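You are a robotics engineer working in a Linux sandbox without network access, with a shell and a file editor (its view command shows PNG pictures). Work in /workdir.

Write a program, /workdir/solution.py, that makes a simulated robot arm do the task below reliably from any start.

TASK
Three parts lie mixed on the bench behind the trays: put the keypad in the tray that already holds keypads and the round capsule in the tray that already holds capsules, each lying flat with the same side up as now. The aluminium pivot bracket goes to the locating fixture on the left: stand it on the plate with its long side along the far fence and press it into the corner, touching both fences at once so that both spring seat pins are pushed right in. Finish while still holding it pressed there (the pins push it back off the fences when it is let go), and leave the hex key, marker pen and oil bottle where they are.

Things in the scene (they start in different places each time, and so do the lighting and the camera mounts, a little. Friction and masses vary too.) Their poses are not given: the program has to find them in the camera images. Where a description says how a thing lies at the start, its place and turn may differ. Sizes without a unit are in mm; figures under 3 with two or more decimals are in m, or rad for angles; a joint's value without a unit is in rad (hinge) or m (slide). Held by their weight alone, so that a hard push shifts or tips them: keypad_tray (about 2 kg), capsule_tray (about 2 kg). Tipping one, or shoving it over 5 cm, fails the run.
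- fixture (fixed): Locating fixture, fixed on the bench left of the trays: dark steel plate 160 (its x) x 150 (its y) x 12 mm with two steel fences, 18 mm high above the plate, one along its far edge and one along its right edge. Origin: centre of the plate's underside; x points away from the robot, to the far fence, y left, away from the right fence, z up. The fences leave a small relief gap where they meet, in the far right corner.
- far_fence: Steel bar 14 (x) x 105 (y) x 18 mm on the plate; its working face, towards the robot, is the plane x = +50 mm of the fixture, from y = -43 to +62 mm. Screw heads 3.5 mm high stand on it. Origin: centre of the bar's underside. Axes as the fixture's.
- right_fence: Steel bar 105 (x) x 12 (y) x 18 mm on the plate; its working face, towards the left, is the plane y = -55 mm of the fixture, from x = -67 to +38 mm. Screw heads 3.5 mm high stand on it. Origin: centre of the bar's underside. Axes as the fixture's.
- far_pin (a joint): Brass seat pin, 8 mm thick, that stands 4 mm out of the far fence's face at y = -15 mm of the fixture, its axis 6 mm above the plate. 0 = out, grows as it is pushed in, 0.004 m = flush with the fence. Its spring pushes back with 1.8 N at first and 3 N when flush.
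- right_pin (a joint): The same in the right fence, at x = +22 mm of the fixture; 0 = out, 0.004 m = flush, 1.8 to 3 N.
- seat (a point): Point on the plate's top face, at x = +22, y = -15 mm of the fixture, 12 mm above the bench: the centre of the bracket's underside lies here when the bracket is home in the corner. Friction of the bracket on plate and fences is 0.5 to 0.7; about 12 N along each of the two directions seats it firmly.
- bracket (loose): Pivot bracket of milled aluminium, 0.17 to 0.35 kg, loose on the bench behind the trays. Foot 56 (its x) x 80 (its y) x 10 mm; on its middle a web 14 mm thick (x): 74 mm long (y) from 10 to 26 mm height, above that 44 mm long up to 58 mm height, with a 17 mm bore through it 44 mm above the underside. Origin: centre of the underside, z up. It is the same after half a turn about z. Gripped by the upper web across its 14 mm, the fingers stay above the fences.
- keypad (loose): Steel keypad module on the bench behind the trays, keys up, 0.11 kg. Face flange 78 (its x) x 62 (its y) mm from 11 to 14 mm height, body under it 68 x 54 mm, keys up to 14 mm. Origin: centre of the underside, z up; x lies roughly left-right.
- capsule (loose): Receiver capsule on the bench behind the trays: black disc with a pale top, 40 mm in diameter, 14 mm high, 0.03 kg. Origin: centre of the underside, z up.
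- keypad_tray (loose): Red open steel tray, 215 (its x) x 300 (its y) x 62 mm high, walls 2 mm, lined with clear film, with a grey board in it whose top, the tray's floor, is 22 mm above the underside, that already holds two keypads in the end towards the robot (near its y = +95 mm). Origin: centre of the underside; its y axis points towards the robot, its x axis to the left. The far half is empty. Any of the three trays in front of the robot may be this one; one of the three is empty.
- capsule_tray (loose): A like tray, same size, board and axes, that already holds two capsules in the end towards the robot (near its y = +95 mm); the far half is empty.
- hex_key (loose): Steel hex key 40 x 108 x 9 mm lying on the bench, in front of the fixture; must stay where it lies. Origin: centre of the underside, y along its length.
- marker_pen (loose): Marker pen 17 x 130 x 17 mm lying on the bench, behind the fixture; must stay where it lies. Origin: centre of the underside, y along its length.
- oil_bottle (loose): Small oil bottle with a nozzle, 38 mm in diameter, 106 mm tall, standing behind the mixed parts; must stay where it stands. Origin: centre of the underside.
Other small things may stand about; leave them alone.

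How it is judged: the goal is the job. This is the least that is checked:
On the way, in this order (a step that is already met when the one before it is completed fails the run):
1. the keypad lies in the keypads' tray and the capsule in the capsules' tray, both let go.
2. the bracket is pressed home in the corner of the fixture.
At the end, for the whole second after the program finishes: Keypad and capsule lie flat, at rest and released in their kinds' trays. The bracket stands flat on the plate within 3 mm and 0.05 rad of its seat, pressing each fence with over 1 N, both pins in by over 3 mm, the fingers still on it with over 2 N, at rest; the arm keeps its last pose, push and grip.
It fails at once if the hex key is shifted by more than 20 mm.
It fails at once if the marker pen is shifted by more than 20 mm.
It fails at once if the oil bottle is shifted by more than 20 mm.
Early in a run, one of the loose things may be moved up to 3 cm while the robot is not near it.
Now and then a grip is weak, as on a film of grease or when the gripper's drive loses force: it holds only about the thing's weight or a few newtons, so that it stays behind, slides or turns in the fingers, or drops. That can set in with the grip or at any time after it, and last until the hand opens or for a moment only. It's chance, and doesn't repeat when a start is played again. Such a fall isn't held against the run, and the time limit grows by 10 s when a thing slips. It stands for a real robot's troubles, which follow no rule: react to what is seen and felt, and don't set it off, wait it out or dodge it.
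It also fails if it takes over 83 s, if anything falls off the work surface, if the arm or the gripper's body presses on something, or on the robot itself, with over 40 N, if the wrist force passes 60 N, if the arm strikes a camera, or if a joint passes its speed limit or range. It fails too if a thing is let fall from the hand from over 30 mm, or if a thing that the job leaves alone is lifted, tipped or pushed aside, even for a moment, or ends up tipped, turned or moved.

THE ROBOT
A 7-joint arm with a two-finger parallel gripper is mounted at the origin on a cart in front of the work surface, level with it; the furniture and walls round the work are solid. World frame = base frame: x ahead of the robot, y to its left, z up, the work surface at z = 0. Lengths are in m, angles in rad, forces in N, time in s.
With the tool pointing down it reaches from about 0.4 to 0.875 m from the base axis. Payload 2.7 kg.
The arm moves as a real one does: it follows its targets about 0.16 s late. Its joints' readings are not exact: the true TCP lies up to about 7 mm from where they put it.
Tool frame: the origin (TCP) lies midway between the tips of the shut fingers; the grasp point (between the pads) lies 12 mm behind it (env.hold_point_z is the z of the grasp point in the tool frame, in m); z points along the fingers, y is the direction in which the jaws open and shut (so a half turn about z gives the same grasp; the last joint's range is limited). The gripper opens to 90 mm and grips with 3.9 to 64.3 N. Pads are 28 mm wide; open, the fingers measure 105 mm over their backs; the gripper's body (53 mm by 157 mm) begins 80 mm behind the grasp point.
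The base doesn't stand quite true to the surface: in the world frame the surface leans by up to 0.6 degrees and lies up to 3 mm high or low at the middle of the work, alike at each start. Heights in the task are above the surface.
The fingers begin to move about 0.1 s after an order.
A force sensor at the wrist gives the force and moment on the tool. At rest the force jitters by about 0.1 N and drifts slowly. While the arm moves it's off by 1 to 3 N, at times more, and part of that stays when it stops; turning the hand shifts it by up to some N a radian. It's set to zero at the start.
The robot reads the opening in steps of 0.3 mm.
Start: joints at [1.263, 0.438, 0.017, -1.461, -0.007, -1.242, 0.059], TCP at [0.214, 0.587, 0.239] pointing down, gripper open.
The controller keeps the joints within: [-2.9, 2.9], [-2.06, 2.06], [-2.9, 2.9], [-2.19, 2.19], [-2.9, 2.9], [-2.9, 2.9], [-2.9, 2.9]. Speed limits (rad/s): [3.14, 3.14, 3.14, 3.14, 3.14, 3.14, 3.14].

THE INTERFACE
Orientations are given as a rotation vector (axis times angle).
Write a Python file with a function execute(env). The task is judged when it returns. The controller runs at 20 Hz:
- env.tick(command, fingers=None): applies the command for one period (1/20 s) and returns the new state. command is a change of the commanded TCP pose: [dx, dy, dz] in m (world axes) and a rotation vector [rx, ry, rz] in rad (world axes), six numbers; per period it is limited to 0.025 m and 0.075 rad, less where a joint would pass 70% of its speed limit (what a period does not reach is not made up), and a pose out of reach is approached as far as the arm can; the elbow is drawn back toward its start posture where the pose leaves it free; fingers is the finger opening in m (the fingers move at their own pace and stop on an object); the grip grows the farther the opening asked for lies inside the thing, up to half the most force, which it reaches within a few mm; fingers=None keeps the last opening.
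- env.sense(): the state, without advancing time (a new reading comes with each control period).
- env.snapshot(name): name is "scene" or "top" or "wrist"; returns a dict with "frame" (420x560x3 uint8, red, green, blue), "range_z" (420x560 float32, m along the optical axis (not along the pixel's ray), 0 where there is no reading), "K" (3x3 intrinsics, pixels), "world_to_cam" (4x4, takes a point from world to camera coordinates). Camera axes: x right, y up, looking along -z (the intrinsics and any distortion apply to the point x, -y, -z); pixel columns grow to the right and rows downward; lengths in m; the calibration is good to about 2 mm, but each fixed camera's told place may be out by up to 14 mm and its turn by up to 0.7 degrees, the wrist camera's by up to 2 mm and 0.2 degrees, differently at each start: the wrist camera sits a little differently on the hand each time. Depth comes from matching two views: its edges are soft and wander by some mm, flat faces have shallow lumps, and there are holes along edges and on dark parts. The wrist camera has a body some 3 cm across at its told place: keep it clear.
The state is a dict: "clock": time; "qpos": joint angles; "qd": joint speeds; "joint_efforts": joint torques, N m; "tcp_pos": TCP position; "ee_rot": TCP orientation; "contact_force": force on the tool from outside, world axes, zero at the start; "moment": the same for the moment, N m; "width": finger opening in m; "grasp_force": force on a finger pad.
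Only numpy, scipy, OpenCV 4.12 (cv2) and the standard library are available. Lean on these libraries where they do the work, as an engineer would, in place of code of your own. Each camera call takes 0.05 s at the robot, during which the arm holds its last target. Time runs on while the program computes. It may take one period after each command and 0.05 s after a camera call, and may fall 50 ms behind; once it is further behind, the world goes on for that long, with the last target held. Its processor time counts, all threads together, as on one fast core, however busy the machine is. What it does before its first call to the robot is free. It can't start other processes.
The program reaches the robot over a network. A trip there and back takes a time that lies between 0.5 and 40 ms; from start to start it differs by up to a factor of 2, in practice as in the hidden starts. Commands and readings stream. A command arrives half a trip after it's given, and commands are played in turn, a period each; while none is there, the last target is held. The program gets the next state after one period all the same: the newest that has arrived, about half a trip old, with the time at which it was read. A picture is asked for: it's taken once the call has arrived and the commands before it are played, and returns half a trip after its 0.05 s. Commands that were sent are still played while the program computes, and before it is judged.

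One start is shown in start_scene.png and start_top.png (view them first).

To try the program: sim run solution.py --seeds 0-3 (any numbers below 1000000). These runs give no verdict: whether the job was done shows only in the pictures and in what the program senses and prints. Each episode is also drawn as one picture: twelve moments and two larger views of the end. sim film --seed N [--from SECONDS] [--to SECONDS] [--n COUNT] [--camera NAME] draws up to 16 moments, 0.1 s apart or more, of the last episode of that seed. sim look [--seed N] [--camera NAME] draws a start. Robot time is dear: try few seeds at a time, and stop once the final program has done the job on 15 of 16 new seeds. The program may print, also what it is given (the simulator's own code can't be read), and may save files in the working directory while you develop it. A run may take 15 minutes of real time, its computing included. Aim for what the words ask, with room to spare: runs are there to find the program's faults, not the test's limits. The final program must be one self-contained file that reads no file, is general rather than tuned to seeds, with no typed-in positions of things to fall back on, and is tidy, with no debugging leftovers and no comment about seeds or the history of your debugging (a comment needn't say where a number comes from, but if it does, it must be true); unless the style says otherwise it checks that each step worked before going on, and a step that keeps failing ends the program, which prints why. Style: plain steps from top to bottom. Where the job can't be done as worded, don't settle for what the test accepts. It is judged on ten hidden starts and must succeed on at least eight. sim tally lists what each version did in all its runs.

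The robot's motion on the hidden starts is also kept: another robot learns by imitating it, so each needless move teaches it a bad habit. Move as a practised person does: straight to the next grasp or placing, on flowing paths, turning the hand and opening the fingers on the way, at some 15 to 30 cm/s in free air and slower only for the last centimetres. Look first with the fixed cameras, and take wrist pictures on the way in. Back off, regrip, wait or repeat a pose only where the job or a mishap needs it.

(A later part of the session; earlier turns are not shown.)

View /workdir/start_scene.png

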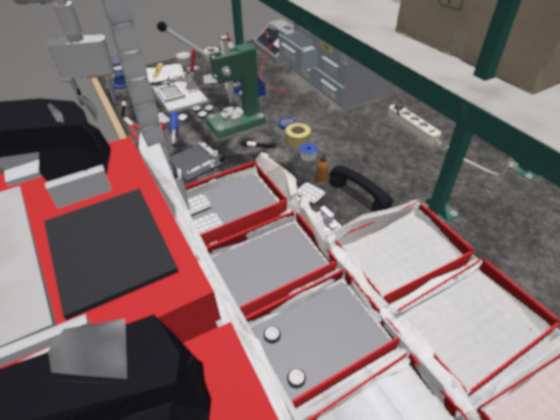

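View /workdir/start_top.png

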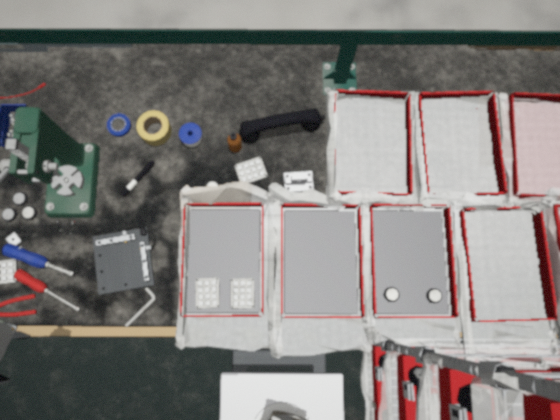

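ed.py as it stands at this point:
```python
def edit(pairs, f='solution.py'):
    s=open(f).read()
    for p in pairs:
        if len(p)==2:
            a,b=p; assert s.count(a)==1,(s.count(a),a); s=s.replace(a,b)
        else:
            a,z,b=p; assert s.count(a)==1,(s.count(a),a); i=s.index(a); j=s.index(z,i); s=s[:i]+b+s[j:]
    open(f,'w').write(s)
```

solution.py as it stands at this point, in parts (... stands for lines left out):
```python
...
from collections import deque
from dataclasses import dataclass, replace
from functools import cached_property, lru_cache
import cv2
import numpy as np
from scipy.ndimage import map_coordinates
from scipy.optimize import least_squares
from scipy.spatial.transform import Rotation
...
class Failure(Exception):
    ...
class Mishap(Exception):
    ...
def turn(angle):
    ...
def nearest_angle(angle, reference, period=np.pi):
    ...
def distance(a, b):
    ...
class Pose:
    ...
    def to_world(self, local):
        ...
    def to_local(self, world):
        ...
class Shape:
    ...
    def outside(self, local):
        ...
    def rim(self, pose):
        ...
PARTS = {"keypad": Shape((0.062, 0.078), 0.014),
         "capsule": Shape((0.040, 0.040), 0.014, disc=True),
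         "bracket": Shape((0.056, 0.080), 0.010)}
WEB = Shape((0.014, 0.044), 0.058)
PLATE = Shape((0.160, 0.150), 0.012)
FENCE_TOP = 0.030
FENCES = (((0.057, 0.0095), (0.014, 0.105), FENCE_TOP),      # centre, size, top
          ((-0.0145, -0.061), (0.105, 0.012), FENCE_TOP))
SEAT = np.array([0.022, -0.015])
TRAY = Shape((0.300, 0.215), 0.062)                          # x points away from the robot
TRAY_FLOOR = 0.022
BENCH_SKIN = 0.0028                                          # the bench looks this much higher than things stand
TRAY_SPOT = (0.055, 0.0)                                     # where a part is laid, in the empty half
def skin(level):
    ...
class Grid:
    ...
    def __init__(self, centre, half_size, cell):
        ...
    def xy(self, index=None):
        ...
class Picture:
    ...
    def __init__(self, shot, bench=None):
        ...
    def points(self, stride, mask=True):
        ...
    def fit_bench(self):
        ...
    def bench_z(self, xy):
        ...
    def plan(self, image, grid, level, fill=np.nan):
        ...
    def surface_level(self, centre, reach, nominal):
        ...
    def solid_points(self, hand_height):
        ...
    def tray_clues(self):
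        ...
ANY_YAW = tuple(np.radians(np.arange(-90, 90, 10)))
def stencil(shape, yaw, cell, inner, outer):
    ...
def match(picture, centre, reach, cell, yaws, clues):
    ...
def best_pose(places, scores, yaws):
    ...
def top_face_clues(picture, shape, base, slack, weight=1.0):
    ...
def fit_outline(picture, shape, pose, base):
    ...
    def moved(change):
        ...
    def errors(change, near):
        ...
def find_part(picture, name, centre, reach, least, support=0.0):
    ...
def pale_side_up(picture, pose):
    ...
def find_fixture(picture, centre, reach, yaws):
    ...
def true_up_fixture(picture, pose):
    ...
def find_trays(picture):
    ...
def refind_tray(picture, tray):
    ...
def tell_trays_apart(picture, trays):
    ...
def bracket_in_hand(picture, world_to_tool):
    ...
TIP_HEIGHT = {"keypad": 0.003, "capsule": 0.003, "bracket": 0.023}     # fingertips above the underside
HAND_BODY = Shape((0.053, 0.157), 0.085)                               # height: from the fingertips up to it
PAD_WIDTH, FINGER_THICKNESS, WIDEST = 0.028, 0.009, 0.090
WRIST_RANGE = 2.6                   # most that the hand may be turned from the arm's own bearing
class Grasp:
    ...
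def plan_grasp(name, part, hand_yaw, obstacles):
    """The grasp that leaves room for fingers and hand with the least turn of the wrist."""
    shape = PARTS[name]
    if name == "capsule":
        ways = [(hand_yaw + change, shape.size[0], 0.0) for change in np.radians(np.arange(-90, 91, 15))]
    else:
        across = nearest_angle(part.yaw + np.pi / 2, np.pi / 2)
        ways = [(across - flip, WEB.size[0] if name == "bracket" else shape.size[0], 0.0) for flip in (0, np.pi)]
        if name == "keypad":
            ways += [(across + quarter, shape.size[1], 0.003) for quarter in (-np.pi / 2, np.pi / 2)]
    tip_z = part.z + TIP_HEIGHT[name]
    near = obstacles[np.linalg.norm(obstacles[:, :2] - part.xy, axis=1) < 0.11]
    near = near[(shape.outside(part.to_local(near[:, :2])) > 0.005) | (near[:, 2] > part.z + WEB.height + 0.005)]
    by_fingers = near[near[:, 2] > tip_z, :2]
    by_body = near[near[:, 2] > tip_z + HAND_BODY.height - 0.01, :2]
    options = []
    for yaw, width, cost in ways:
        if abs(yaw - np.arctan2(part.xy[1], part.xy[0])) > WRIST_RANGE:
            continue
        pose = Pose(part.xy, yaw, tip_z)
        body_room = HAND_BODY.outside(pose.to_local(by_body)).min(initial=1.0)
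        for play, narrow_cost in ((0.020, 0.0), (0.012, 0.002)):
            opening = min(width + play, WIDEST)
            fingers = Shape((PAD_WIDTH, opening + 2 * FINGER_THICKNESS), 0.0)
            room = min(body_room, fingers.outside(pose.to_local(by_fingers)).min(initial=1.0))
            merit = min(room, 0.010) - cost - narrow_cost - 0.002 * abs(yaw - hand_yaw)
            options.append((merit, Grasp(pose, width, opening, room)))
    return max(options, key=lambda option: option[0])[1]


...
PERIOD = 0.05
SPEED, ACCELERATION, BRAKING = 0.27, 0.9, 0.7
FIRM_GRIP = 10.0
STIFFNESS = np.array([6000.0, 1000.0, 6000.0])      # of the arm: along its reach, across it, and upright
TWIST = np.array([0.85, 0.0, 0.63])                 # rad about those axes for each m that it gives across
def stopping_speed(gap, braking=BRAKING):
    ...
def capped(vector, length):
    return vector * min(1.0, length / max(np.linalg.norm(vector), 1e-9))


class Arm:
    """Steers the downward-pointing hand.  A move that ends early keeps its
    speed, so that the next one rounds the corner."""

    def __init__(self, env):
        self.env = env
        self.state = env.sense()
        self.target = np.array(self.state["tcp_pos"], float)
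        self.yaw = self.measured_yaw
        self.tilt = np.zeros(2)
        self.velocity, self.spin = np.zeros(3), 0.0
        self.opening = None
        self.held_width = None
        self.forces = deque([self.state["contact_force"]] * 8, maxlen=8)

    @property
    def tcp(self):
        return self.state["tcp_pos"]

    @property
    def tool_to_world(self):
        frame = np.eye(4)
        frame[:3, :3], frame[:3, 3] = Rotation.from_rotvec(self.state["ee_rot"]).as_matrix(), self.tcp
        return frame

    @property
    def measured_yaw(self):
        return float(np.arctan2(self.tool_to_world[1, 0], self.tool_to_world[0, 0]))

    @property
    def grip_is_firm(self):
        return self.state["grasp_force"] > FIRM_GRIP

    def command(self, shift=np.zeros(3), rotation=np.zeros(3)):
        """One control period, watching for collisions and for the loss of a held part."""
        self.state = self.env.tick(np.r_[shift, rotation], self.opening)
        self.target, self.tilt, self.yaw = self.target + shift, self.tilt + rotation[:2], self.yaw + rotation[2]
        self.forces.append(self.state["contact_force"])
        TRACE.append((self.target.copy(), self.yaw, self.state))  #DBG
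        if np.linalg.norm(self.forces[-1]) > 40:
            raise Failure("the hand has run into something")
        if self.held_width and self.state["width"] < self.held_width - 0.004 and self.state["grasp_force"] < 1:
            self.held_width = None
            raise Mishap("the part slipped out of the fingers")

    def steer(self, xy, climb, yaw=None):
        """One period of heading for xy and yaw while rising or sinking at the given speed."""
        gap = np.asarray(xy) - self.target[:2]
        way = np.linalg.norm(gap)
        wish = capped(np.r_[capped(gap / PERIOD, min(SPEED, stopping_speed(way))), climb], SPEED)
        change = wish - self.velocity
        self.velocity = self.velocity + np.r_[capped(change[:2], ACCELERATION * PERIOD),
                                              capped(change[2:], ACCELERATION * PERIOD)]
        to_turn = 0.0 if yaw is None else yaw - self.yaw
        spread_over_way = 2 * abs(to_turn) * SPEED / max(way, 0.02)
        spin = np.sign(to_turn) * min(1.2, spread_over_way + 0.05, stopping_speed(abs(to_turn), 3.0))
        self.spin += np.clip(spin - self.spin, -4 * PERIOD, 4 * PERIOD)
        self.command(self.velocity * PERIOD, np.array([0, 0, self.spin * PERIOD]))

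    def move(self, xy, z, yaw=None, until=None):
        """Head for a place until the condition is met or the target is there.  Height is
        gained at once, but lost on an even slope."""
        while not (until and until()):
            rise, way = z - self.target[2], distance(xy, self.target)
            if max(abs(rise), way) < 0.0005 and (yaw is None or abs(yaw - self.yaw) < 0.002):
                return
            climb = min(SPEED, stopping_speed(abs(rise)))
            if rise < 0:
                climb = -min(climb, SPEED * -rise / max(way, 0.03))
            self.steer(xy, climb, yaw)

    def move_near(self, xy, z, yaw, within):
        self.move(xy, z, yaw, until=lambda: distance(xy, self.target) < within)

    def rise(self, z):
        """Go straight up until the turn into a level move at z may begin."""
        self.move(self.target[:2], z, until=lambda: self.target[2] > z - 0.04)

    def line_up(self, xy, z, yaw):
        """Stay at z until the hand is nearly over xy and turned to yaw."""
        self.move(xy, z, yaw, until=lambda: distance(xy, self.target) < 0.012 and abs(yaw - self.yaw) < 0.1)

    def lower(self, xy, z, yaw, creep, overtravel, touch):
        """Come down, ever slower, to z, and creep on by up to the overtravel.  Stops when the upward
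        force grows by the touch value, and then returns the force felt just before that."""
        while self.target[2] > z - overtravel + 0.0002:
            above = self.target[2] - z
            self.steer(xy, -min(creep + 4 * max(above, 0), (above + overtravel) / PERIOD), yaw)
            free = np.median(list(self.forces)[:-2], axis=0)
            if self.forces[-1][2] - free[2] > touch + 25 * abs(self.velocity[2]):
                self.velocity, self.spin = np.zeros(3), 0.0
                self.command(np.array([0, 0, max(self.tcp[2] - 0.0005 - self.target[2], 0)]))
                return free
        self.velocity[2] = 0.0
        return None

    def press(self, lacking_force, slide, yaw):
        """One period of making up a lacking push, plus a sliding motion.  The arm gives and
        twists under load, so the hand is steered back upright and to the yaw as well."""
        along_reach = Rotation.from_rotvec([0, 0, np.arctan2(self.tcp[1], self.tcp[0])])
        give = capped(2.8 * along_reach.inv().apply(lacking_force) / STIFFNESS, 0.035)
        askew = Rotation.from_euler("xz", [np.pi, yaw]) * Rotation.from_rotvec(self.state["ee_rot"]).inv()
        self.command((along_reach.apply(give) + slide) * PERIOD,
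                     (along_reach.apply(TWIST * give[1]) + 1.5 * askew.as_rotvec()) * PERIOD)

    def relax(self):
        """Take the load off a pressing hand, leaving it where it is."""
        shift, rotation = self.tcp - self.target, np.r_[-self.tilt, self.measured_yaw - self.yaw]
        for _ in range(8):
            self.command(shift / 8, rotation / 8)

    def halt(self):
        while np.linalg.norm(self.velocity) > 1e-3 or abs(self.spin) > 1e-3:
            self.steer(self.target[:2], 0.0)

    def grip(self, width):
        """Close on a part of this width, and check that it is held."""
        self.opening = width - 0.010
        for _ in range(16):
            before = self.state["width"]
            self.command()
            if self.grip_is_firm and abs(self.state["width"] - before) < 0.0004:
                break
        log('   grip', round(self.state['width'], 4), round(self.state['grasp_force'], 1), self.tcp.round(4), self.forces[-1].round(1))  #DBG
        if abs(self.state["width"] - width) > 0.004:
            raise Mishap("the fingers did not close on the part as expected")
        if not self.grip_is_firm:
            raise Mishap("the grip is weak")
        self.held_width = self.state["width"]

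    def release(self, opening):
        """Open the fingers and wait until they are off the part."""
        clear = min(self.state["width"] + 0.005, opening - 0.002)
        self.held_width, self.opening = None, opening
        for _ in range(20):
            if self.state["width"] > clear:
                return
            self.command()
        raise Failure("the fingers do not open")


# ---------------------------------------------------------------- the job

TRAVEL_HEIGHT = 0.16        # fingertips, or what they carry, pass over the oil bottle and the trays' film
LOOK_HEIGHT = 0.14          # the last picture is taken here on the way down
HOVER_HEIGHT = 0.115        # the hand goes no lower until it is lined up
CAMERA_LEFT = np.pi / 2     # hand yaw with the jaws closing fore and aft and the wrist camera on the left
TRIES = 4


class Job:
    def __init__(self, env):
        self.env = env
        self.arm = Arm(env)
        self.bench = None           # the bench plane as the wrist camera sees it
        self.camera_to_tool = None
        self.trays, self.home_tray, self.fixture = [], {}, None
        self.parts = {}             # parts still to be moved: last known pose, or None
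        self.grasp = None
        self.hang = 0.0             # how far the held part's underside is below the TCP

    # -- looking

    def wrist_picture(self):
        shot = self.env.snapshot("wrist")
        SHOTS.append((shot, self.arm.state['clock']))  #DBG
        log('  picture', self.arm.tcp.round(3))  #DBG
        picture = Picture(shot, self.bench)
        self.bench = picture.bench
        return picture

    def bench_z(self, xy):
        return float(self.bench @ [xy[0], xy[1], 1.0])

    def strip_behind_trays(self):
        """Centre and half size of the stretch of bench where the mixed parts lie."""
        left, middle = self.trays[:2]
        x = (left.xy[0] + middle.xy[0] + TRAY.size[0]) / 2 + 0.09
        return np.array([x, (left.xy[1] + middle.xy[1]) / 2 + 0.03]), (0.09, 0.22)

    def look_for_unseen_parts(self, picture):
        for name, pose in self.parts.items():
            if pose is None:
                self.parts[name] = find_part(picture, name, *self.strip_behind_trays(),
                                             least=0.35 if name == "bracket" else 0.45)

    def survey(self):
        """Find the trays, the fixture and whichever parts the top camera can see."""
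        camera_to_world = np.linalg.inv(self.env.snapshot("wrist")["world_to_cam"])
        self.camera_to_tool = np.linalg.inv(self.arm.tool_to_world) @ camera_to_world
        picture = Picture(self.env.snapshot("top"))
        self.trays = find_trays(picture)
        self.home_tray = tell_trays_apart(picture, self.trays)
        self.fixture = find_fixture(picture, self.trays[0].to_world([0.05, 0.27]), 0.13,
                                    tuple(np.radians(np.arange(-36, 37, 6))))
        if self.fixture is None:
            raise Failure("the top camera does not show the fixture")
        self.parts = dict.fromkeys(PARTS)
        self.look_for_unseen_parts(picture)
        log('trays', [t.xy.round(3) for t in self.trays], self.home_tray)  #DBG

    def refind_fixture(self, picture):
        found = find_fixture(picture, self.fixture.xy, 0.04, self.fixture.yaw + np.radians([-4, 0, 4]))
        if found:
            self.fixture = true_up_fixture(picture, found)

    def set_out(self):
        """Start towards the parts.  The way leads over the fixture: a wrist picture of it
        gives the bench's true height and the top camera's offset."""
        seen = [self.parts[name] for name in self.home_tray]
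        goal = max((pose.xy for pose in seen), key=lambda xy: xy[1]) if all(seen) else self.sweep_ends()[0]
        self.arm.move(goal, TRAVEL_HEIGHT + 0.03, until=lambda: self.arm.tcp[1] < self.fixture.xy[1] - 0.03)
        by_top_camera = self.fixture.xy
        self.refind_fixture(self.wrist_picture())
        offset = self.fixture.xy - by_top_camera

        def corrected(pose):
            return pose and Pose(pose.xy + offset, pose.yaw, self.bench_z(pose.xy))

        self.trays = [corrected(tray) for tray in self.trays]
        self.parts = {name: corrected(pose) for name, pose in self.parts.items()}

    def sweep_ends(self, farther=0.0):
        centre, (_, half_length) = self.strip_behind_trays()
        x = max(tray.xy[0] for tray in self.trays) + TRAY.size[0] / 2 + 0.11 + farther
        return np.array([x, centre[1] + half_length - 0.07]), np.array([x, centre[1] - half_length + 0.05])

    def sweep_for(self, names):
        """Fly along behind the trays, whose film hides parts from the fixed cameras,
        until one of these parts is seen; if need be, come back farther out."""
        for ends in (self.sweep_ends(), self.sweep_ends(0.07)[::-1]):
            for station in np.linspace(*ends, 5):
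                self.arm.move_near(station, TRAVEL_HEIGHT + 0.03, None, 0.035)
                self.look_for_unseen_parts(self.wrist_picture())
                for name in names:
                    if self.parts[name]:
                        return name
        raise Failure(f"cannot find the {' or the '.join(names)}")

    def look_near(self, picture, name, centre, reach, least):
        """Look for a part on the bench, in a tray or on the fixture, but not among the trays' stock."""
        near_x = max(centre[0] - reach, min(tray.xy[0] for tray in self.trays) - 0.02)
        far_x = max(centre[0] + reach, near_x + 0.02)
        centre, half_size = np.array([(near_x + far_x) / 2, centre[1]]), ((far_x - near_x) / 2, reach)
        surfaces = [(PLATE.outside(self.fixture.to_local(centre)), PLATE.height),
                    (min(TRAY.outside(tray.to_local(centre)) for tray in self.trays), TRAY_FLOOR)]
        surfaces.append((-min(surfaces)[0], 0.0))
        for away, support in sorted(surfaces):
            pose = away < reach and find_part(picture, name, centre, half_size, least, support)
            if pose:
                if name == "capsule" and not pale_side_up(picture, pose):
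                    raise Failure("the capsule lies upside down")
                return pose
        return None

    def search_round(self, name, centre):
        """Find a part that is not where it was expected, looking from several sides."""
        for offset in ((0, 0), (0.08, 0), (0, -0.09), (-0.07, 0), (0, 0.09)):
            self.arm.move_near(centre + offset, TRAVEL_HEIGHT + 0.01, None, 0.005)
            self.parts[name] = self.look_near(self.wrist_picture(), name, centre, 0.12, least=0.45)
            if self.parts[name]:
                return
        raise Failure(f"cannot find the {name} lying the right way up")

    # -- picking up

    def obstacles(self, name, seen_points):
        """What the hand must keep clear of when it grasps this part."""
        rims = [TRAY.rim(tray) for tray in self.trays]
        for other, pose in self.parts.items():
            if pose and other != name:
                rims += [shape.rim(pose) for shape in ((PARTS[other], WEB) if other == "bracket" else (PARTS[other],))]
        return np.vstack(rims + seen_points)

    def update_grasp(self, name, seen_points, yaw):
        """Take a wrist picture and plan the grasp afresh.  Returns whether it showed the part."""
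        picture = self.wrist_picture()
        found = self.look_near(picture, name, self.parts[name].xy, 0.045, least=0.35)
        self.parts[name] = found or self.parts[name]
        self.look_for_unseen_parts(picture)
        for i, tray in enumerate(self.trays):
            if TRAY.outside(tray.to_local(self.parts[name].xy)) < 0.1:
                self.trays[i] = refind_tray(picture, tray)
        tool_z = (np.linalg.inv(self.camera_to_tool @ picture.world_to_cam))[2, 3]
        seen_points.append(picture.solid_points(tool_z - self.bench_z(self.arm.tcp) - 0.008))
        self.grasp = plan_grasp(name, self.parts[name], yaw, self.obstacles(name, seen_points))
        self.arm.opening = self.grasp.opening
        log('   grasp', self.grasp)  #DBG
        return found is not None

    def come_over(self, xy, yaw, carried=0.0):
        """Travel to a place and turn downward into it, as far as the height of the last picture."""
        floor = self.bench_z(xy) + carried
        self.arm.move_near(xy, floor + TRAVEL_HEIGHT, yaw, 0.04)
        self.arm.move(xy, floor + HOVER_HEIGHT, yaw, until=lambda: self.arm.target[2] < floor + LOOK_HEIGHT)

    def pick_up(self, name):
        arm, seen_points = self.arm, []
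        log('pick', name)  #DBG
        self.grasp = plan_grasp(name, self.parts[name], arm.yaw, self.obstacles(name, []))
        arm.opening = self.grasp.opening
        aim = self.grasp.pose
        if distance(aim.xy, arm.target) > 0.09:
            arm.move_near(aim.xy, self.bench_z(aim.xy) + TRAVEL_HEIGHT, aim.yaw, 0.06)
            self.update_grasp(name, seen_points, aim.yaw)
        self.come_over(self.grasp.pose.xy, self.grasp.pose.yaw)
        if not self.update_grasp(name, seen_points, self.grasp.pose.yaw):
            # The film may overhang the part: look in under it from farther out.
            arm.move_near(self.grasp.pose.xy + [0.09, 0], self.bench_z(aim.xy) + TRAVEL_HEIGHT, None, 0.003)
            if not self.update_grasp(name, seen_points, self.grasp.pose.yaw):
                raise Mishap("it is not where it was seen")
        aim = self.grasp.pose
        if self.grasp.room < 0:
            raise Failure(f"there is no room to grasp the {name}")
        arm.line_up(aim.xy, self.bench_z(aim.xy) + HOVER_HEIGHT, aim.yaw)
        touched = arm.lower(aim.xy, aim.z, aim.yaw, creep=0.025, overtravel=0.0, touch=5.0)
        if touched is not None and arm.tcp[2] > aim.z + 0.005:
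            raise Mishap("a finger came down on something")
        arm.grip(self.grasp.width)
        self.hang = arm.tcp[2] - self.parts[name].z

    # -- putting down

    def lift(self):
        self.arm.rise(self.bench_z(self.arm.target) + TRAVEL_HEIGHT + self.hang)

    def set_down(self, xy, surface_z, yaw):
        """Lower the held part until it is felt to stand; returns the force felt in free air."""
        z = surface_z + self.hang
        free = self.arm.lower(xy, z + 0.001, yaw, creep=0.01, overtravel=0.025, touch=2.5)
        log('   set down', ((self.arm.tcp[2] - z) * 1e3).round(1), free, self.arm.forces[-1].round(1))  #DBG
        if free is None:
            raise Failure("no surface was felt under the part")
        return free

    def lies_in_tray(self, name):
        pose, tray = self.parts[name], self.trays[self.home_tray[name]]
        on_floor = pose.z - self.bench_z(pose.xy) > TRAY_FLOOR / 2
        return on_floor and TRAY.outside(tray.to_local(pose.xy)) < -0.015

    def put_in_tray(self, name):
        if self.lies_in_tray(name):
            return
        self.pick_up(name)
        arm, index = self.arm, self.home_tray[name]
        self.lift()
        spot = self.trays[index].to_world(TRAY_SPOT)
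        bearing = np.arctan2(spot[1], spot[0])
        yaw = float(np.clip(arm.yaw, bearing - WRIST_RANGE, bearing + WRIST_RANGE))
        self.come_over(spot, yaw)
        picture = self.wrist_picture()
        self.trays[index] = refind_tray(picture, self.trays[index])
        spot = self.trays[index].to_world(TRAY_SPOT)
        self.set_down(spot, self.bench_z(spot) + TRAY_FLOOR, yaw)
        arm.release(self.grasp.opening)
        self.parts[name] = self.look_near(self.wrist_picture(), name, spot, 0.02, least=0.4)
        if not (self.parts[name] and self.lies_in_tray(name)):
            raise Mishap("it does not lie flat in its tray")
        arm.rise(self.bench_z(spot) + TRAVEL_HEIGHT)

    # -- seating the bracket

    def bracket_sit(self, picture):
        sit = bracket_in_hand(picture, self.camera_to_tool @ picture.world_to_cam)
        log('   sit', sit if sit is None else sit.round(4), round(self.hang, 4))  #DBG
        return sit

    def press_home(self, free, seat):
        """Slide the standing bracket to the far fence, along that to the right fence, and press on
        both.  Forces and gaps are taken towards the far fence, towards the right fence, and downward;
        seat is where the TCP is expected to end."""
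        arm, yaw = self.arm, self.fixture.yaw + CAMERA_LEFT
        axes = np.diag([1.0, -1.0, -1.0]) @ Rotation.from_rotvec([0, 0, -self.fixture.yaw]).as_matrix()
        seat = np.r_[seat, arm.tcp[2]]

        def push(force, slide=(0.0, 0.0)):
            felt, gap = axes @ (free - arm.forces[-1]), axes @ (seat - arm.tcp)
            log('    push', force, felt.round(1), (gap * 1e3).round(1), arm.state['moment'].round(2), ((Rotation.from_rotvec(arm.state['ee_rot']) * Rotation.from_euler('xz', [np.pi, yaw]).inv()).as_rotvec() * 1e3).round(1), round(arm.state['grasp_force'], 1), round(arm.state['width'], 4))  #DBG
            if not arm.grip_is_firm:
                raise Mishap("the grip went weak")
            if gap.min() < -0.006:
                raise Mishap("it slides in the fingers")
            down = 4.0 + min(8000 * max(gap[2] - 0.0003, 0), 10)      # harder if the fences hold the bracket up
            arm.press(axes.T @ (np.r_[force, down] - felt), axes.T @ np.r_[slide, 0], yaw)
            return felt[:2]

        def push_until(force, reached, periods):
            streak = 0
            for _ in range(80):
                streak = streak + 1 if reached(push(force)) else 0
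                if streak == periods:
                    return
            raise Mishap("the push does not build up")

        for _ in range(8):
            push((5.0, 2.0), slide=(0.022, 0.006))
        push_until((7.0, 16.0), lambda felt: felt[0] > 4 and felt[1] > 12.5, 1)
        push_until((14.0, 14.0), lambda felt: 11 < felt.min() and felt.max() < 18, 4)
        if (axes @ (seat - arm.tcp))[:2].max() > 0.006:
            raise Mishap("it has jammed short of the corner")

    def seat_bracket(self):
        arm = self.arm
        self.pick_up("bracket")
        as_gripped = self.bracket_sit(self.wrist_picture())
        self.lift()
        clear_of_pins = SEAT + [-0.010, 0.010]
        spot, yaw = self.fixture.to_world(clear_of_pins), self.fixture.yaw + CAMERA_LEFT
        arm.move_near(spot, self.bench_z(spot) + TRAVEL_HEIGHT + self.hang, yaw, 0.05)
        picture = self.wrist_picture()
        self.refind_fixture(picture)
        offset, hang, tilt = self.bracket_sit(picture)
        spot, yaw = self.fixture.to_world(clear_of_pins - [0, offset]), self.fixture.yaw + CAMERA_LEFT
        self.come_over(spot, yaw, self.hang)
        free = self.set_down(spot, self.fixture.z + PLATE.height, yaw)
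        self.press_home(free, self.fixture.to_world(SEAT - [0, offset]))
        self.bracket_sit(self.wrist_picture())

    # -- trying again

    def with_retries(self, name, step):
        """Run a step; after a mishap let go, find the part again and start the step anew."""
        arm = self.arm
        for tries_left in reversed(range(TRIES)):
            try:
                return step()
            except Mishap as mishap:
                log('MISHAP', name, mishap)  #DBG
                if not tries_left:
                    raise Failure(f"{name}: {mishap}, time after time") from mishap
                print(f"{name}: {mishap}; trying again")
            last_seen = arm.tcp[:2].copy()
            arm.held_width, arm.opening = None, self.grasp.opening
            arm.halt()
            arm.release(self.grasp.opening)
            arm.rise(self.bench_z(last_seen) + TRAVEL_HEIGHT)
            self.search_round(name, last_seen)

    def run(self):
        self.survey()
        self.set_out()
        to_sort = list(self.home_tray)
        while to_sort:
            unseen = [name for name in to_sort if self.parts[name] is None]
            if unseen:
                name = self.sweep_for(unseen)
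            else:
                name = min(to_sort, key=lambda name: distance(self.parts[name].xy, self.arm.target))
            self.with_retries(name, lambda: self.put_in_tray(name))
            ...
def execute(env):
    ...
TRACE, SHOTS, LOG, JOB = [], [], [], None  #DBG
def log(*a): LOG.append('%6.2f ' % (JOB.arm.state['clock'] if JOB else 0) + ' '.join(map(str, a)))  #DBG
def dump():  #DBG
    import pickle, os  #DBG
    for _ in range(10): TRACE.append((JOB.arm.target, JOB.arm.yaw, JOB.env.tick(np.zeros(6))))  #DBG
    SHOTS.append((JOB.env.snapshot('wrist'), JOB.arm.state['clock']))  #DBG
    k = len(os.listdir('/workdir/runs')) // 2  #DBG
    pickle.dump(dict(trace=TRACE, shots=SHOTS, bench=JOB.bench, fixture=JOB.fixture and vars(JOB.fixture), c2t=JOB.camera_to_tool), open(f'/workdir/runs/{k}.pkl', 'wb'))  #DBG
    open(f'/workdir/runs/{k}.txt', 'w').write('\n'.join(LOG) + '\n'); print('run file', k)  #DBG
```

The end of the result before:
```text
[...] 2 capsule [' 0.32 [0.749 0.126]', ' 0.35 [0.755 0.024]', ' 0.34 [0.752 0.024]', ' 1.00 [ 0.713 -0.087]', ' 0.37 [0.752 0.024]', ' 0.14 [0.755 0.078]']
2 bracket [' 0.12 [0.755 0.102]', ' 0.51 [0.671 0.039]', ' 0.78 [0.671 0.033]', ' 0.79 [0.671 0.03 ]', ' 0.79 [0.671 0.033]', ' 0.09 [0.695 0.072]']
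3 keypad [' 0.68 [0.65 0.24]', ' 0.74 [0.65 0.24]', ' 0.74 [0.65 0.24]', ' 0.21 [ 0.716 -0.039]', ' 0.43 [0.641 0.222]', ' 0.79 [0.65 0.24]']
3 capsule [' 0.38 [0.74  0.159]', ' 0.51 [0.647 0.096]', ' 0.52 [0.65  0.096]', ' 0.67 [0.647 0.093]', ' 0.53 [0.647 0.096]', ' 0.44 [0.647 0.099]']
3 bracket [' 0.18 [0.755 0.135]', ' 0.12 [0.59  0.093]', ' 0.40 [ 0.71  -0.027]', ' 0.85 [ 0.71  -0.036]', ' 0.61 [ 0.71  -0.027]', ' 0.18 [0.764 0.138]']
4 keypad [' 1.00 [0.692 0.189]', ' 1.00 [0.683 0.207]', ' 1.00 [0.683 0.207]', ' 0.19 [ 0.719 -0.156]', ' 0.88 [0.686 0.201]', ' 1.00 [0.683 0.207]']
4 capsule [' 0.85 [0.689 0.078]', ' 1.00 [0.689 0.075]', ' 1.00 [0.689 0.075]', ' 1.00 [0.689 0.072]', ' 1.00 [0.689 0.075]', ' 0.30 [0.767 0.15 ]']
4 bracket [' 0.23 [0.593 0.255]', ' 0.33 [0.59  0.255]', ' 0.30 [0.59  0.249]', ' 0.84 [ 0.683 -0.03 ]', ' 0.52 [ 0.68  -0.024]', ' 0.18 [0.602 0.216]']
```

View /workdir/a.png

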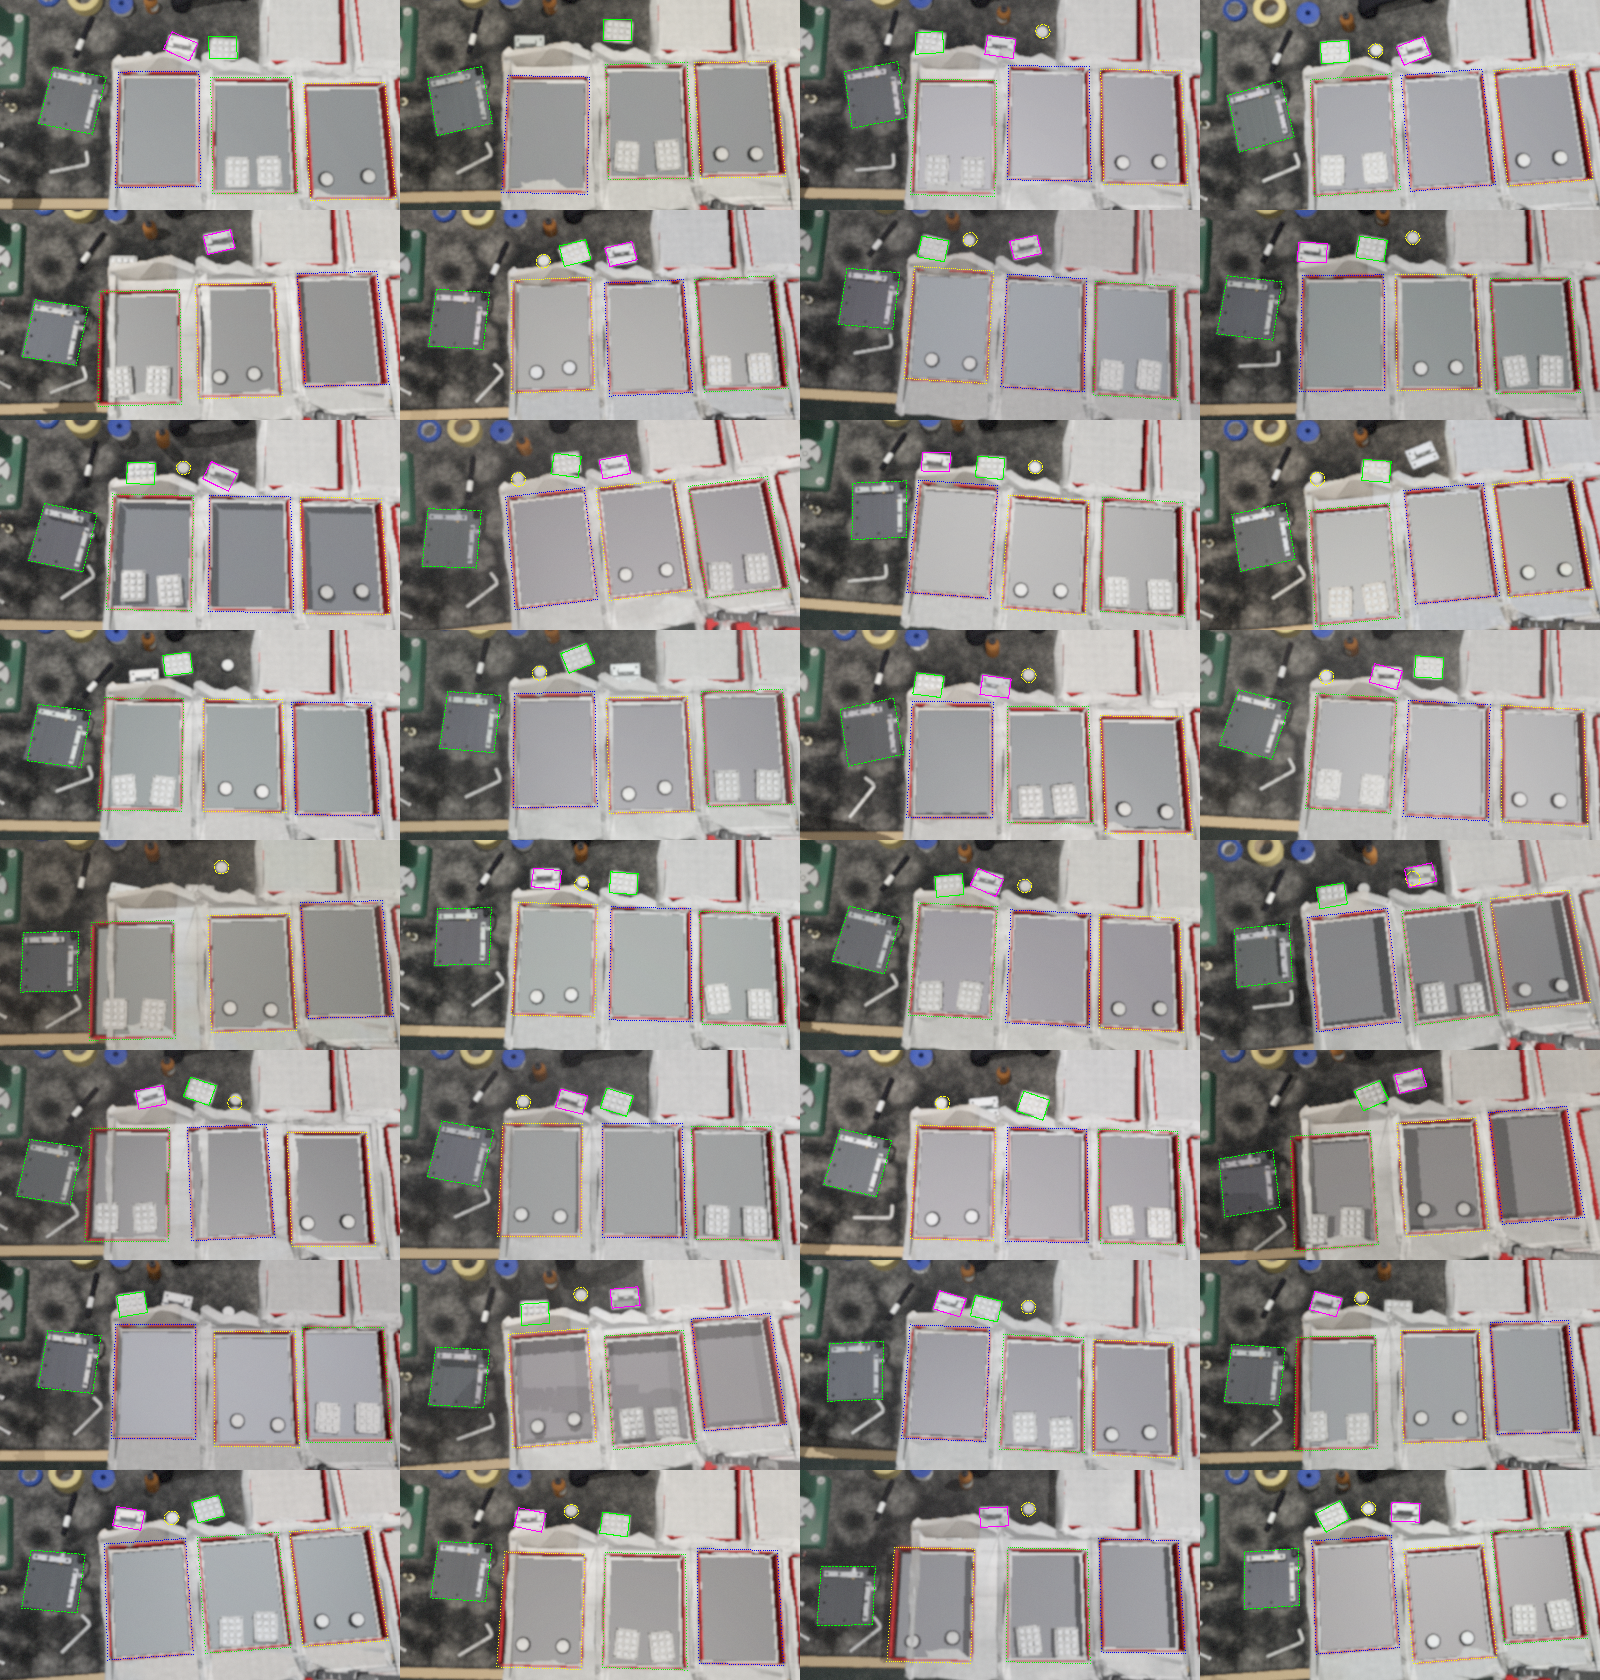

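```bash
cd /workdir; python3 - <<'E'
from ed import edit
edit([
('''    def look_for_unseen_parts''','''    def survey''','''    def look_for_unseen_parts(self, picture, least):
        """Search the strip for parts not yet seen, taking none that would overlap a tray or another part."""
        for name in ("bracket", "keypad", "capsule"):
            if self.parts[name] is None:
                pose = find_part(picture, name, *self.strip_behind_trays(), least[name])
                taken = [(TRAY, tray) for tray in self.trays] + [(PARTS[n], p) for n, p in self.parts.items() if p]
                if pose and all(shape.outside(other.to_local(pose.xy)) > 0.02 for shape, other in taken):
                    self.parts[name] = pose

'''),
('''        self.parts = dict.fromkeys(PARTS)
        self.look_for_unseen_parts(picture)''','''        self.look_for_unseen_parts(picture, LEAST_SCORE_TOP)'''),
('''self.parts = {}             # parts still to be moved: last known pose, or None''','''self.parts = dict.fromkeys(PARTS)       # last known poses'''),
('self.look_for_unseen_parts(self.wrist_picture())','self.look_for_unseen_parts(self.wrist_picture(), LEAST_SCORE_WRIST)'),
('''TRIES = 4
''','''LEAST_SCORE_TOP = {"keypad": 0.45, "capsule": 0.5, "bracket": 0.27}
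LEAST_SCORE_WRIST = dict.fromkeys(PARTS, 0.45)
SLIP = np.array([0.0025, 0.002, 0.06])      # change in the bracket's offset, hang or tilt that counts as a slip
TRIES = 4
'''),
('''        raise Failure(f"cannot find the {name} lying the right way up")
''','''        self.sweep_for([name])
'''),
('''cannot find the {' or the '.join(names)}")''','''cannot find the {' or the '.join(names)} lying flat")'''),
('''    def obstacles''','''    def come_over''','''    def obstacles(self, name, seen_points):
        """What the hand must keep clear of when it grasps this part.  In and just behind
        the trays the pictures show mostly film, so there the known shapes stand in."""
        seen = np.vstack([np.empty((0, 3)), *seen_points])
        behind = seen[:, 0] > max(tray.xy[0] for tray in self.trays) + TRAY.size[0] / 2 + 0.06
        beside = self.trays[0].to_local(seen[:, :2])[:, 1] > TRAY.size[1] / 2 + 0.04
        rims = [TRAY.rim(tray) for tray in self.trays]
        rims += [PARTS[other].rim(pose) for other, pose in self.parts.items() if pose and other != name]
        if name != "bracket" and self.parts["bracket"]:
            rims.append(WEB.rim(self.parts["bracket"]))
        return np.vstack([seen[behind | beside], *rims])

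    def update_grasp(self, name, seen_points, close_by):
        """Take a wrist picture and plan the grasp afresh.  Returns whether it showed the part."""
        picture = self.wrist_picture()
        found = self.look_near(picture, name, self.parts[name].xy, 0.045, least=0.35)
        self.parts[name] = found or self.parts[name]
        if close_by:
            for i, tray in enumerate(self.trays):
                if TRAY.outside(tray.to_local(self.parts[name].xy)) < 0.09:
                    self.trays[i] = refind_tray(picture, tray)
        else:
            self.look_for_unseen_parts(picture, LEAST_SCORE_WRIST)
        tcp = np.linalg.inv(self.camera_to_tool @ picture.world_to_cam)[:3, 3]
        seen_points.append(picture.solid_points(tcp[2] - self.bench_z(tcp) - 0.008))
        self.grasp = plan_grasp(name, self.parts[name], self.grasp.pose.yaw, self.obstacles(name, seen_points))
        self.arm.opening = self.grasp.opening
        log('   grasp', self.grasp.pose.xy.round(4), round(self.grasp.pose.yaw, 2), self.grasp.width, self.grasp.opening, 'room', round(self.grasp.room, 4))  #DBG
        return found is not None

'''),
('self.update_grasp(name, seen_points, aim.yaw)','self.update_grasp(name, seen_points, close_by=False)'),
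('''        if not self.update_grasp(name, seen_points, self.grasp.pose.yaw):
            # The''','''        if not self.update_grasp(name, seen_points, close_by=True):
            # The'''),
('self.update_grasp(name, seen_points, self.grasp.pose.yaw)','self.update_grasp(name, seen_points, close_by=True)'),
('by_fingers = near[near[:, 2] > tip_z, :2]','by_fingers = near[near[:, 2] > tip_z + 0.003, :2]'),
('''    def seat_bracket''','''    # -- trying again''','''    def seat_bracket(self):
        arm = self.arm
        self.pick_up("bracket")
        as_gripped = self.bracket_sit(self.wrist_picture())
        if as_gripped is None:
            raise Mishap("it does not stand as it should between the fingers")

        def slipped(sit):
            return sit is None or (np.abs(sit - as_gripped) > SLIP).any()

        def tcp_for(place):
            return self.fixture.to_world(place - [0, as_gripped[0]])

        clear_of_pins = SEAT + [-0.010, 0.010]
        if PLATE.outside(self.fixture.to_local(arm.tcp[:2])) < 0:       # gripped anew on the plate
            arm.move(arm.target[:2], arm.target[2] + FENCE_TOP)
            sit = self.bracket_sit(self.wrist_picture())
        else:
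            self.lift()
            arm.move_near(tcp_for(clear_of_pins), self.fixture.z + TRAVEL_HEIGHT + self.hang,
                          self.fixture.yaw + CAMERA_LEFT, 0.05)
            picture = self.wrist_picture()
            self.refind_fixture(picture)
            sit = self.bracket_sit(picture)
        yaw, plate_z = self.fixture.yaw + CAMERA_LEFT, self.fixture.z + PLATE.height

        if slipped(sit):
            self.hang += 0.03 if sit is None else sit[1] - as_gripped[1] + 0.06 * abs(sit[2] - as_gripped[2])
            mid_plate = self.fixture.to_world([-0.01, 0.015])
            arm.line_up(mid_plate, plate_z + FENCE_TOP + self.hang, yaw)
            self.set_down(mid_plate, plate_z, yaw)
            raise Mishap("it has shifted in the fingers")
        arm.line_up(tcp_for(clear_of_pins), plate_z + FENCE_TOP + self.hang, yaw)
        free = self.set_down(tcp_for(clear_of_pins), plate_z, yaw)
        try:
            self.press_home(free, tcp_for(SEAT))
            if slipped(self.bracket_sit(self.wrist_picture())):
                raise Mishap("it has shifted in the fingers")
        except Mishap:
            arm.relax()
            raise

'''),
('overtravel=0.025','overtravel=0.045'),
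('''        """Stay at z until the hand is nearly over xy and turned to yaw."""''','''        """Go no lower than z until the hand is nearly over xy and turned to yaw."""'''),
])
E
cat > summ.py <<'E'
import sys,re
for k in sys.argv[1:]:
    L=open(f'runs/{k}.txt').read().split('\n');print('=====',k)
    P=[l for l in L if 'push' in l]
    for l in L:
        if re.search('pick|MISHAP|grip |set down|sit|grasp|trays',l): print(l[:150])
    if P: print(len(P),P[0][:6],P[-1])
E
rm runs/*; sim run solution.py --seeds 0-2;sim run solution.py --seeds 16-16; python3 summ.py 0 1 2 3
```

```text
seed 0: ran (27.2 s, 0.12 s of it while the program computed)
  peaks (forces smoothed over 0.04 s; joint_speed as a share of its limit): {'wrist_N': 26.78, 'joint_speed': 0.3}
  printed:
    Done: keypad and capsule are in their trays, the bracket is held pressed home.
    run file 0
seed 1: ran (27.01 s, 0.13 s of it while the program computed)
  peaks (forces smoothed over 0.04 s; joint_speed as a share of its limit): {'wrist_N': 24.28, 'joint_speed': 0.22}
  printed:
    Done: keypad and capsule are in their trays, the bracket is held pressed home.
    run file 0
seed 2: ran (27.22 s)
  peaks (forces smoothed over 0.04 s; joint_speed as a share of its limit): {'wrist_N': 24.67, 'joint_speed': 0.26}
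  printed:
    Done: keypad and capsule are in their trays, the bracket is held pressed home.
    run file 1
seed 0 drawn, picture: /workdir/pics/film_44_0.png
seed 1 drawn, picture: /workdir/pics/film_44_1.png
seed 2 drawn, picture: /workdir/pics/film_44_2.png
3 run
seed 16: ran (26.87 s, 0.48 s of it while the program computed)
  peaks (forces smoothed over 0.04 s; joint_speed as a share of its limit): {'wrist_N': 29.22, 'joint_speed': 0.4}
  printed:
    Done: keypad and capsule are in their trays, the bracket is held pressed home.
    run file 2
seed 16 drawn, picture: /workdir/pics/film_45_16.png
1 run
===== 0
  0.00 trays [array([0.402, 0.174]), array([ 0.432, -0.09 ]), array([ 0.432, -0.324])] {'keypad': 1, 'capsule': 2}
  3.48 pick capsule
  4.11    grasp [0.6469 0.0781] 1.22 0.04 0.06 room 0.048
  5.44    grip 0.039 32.2 [0.6472 0.0802 0.0105] [-0.3  0.6  3.2]
  9.38    set down -0.4 [ 0.06780183 -0.04827937 -0.25849813] [-0.8  1.7  7.6]
 10.21 pick keypad
 11.51    grasp [ 0.6868 -0.0614] 1.45 0.062 0.082 room 0.0413
 11.79    grasp [ 0.6874 -0.0614] 1.47 0.062 0.082 room 0.0419
 13.12    grip 0.0614 32.1 [ 0.6881 -0.0612  0.0102] [1.5 1.  1.2]
 16.21    set down -1.2 [ 0.59178598  0.93960204 -1.23785809] [-0.9  2.8 12.6]
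 17.04 pick bracket
 18.29    grasp [0.6619 0.2057] 1.57 0.014 0.034 room 0.0729
 18.68    grasp [0.6623 0.2065] 1.56 0.014 0.034 room 0.0734
 19.91    grip 0.014 32.1 [0.6633 0.2065 0.0316] [1.2 1.3 0.1]
 19.91    sit [0.0006 0.0249 0.0227] 0.0247
 21.39    sit [0.0002 0.025  0.0302] 0.0247
 23.07    set down 0.2 [ 2.00307293  2.06645927 -1.67252292] [0.5 2.5 5.5]
 25.02    sit [0.0001 0.0248 0.0143] 0.0247
39  23.07  24.98     push (14.0, 14.0) [11.8 17.   6.4] [-0.9  1.9  0.2] [3.19 3.17 0.15] [-0.2  2.5 -1.7] 32.2 0.014
===== 1
  0.00 trays [array([0.42 , 0.192]), array([ 0.432, -0.066]), array([ 0.456, -0.342])] {'keypad': 0, 'capsule': 1}
  2.52 pick keypad
  3.21    grasp [0.6445 0.2378] 1.54 0.062 0.082 room 0.03
  4.54    grip 0.0614 32.1 [0.6449 0.2386 0.0111] [0.8 0.6 0.9]
  7.58    set down -1.1 [-0.14587543  0.40629129 -0.93378066] [-2.1  1.7 11.9]
  9.84 pick capsule
 10.18    grasp [0.6447 0.0977] 1.54 0.04 0.06 room 0.0318
 10.56    grasp [0.6436 0.0959] 1.54 0.04 0.06 room 0.0339
 11.89    grip 0.039 32.2 [0.6441 0.0962 0.0105] [0.4 0.4 1.2]
 15.07    set down -1.1 [ 0.06086583  0.37460721 -0.28569192] [-1.3  1.7 11.9]
 15.91 pick bracket
 16.71    grasp [ 0.7119 -0.0361] 1.74 0.014 0.034 room 0.0799
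 17.03    grasp [ 0.712  -0.0365] 1.72 0.014 0.034 room 0.0796
 18.26    grip 0.014 32.1 [ 0.7128 -0.0342  0.0298] [0.1 1.  1.6]
 18.26    sit [-0.0018  0.0248  0.0158] 0.0244
 20.78    sit [-0.0017  0.0248  0.0339] 0.0244
 22.46    set down 0.4 [ 0.20078716 -0.07009039 -2.42856679] [-1.2 -1.7  5.6]
 25.26    sit [-0.0017  0.0246  0.008 ] 0.0244
56  22.46  25.21     push (14.0, 14.0) [11.9 16.8  1.8] [ 1.8  1.3 -0.1] [4.32 2.11 0.18] [ 2.4 -1.5 -0.9] 32.2 0.014
===== 2
  0.00 trays [array([0.444, 0.138]), array([ 0.438, -0.114]), array([ 0.432, -0.354])] {'keypad': 2, 'capsule': 0}
  1.70 pick capsule
  2.85    grasp [0.6825 0.0819] 0.96 0.04 0.06 room 0.0238
  3.24    grasp [0.6842 0.0818] 0.96 0.04 0.06 room 0.0142
  4.64    grip 0.039 32.2 [0.6849 0.0821 0.0108] [-3.4 -0.1 10.8]
  7.73    set down -0.9 [-1.06465835 -0.32107432 -0.17717563] [-3.7 -0.5 12.9]
  8.58 pick keypad
  9.43    grasp [ 0.6829 -0.0058] 1.46 0.062 0.082 room 0.0335
  9.78    grasp [ 0.6828 -0.0059] 1.45 0.062 0.082 room 0.0333
 11.26    grip 0.0614 32.1 [ 0.6835 -0.0051  0.0109] [1.  0.4 0.5]
 15.05    set down -0.8 [ 0.64103221  0.08240622 -0.94828857] [0.5 1.6 7.2]
 15.89 pick bracket
 17.94    grasp [0.6922 0.1875] 1.63 0.014 0.034 room 0.0652
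 18.43    grasp [0.692  0.1872] 1.62 0.014 0.034 room 0.0651
 19.77    grip 0.014 32.1 [0.693  0.1874 0.032 ] [1.7 0.5 2. ]
 19.77    sit [0.0012 0.0247 0.0208] 0.0247
 21.48    sit [0.0008 0.0247 0.0184] 0.0247
 23.22    set down 0.2 [ 1.24954386  0.22363878 -2.86233612] [ 0.3 -0.4  5.9]
 24.87    sit [0.0013 0.0246 0.0142] 0.0247
33  23.22  24.82     push (14.0, 14.0) [13.3 15.4  8.2] [0.7 1.5 0.2] [3.21 3.03 0.48] [ 1.4  2.6 -3.7] 32.2 0.014
Traceback (most recent call last):
  File "/workdir/summ.py", line 3, in <module>
    L=open(f'runs/{k}.txt').read().split('\n');print('=====',k)
      ~~~~^^^^^^^^^^^^^^^^^
FileNotFoundError: [Errno 2] No such file or directory: 'runs/3.txt'
```

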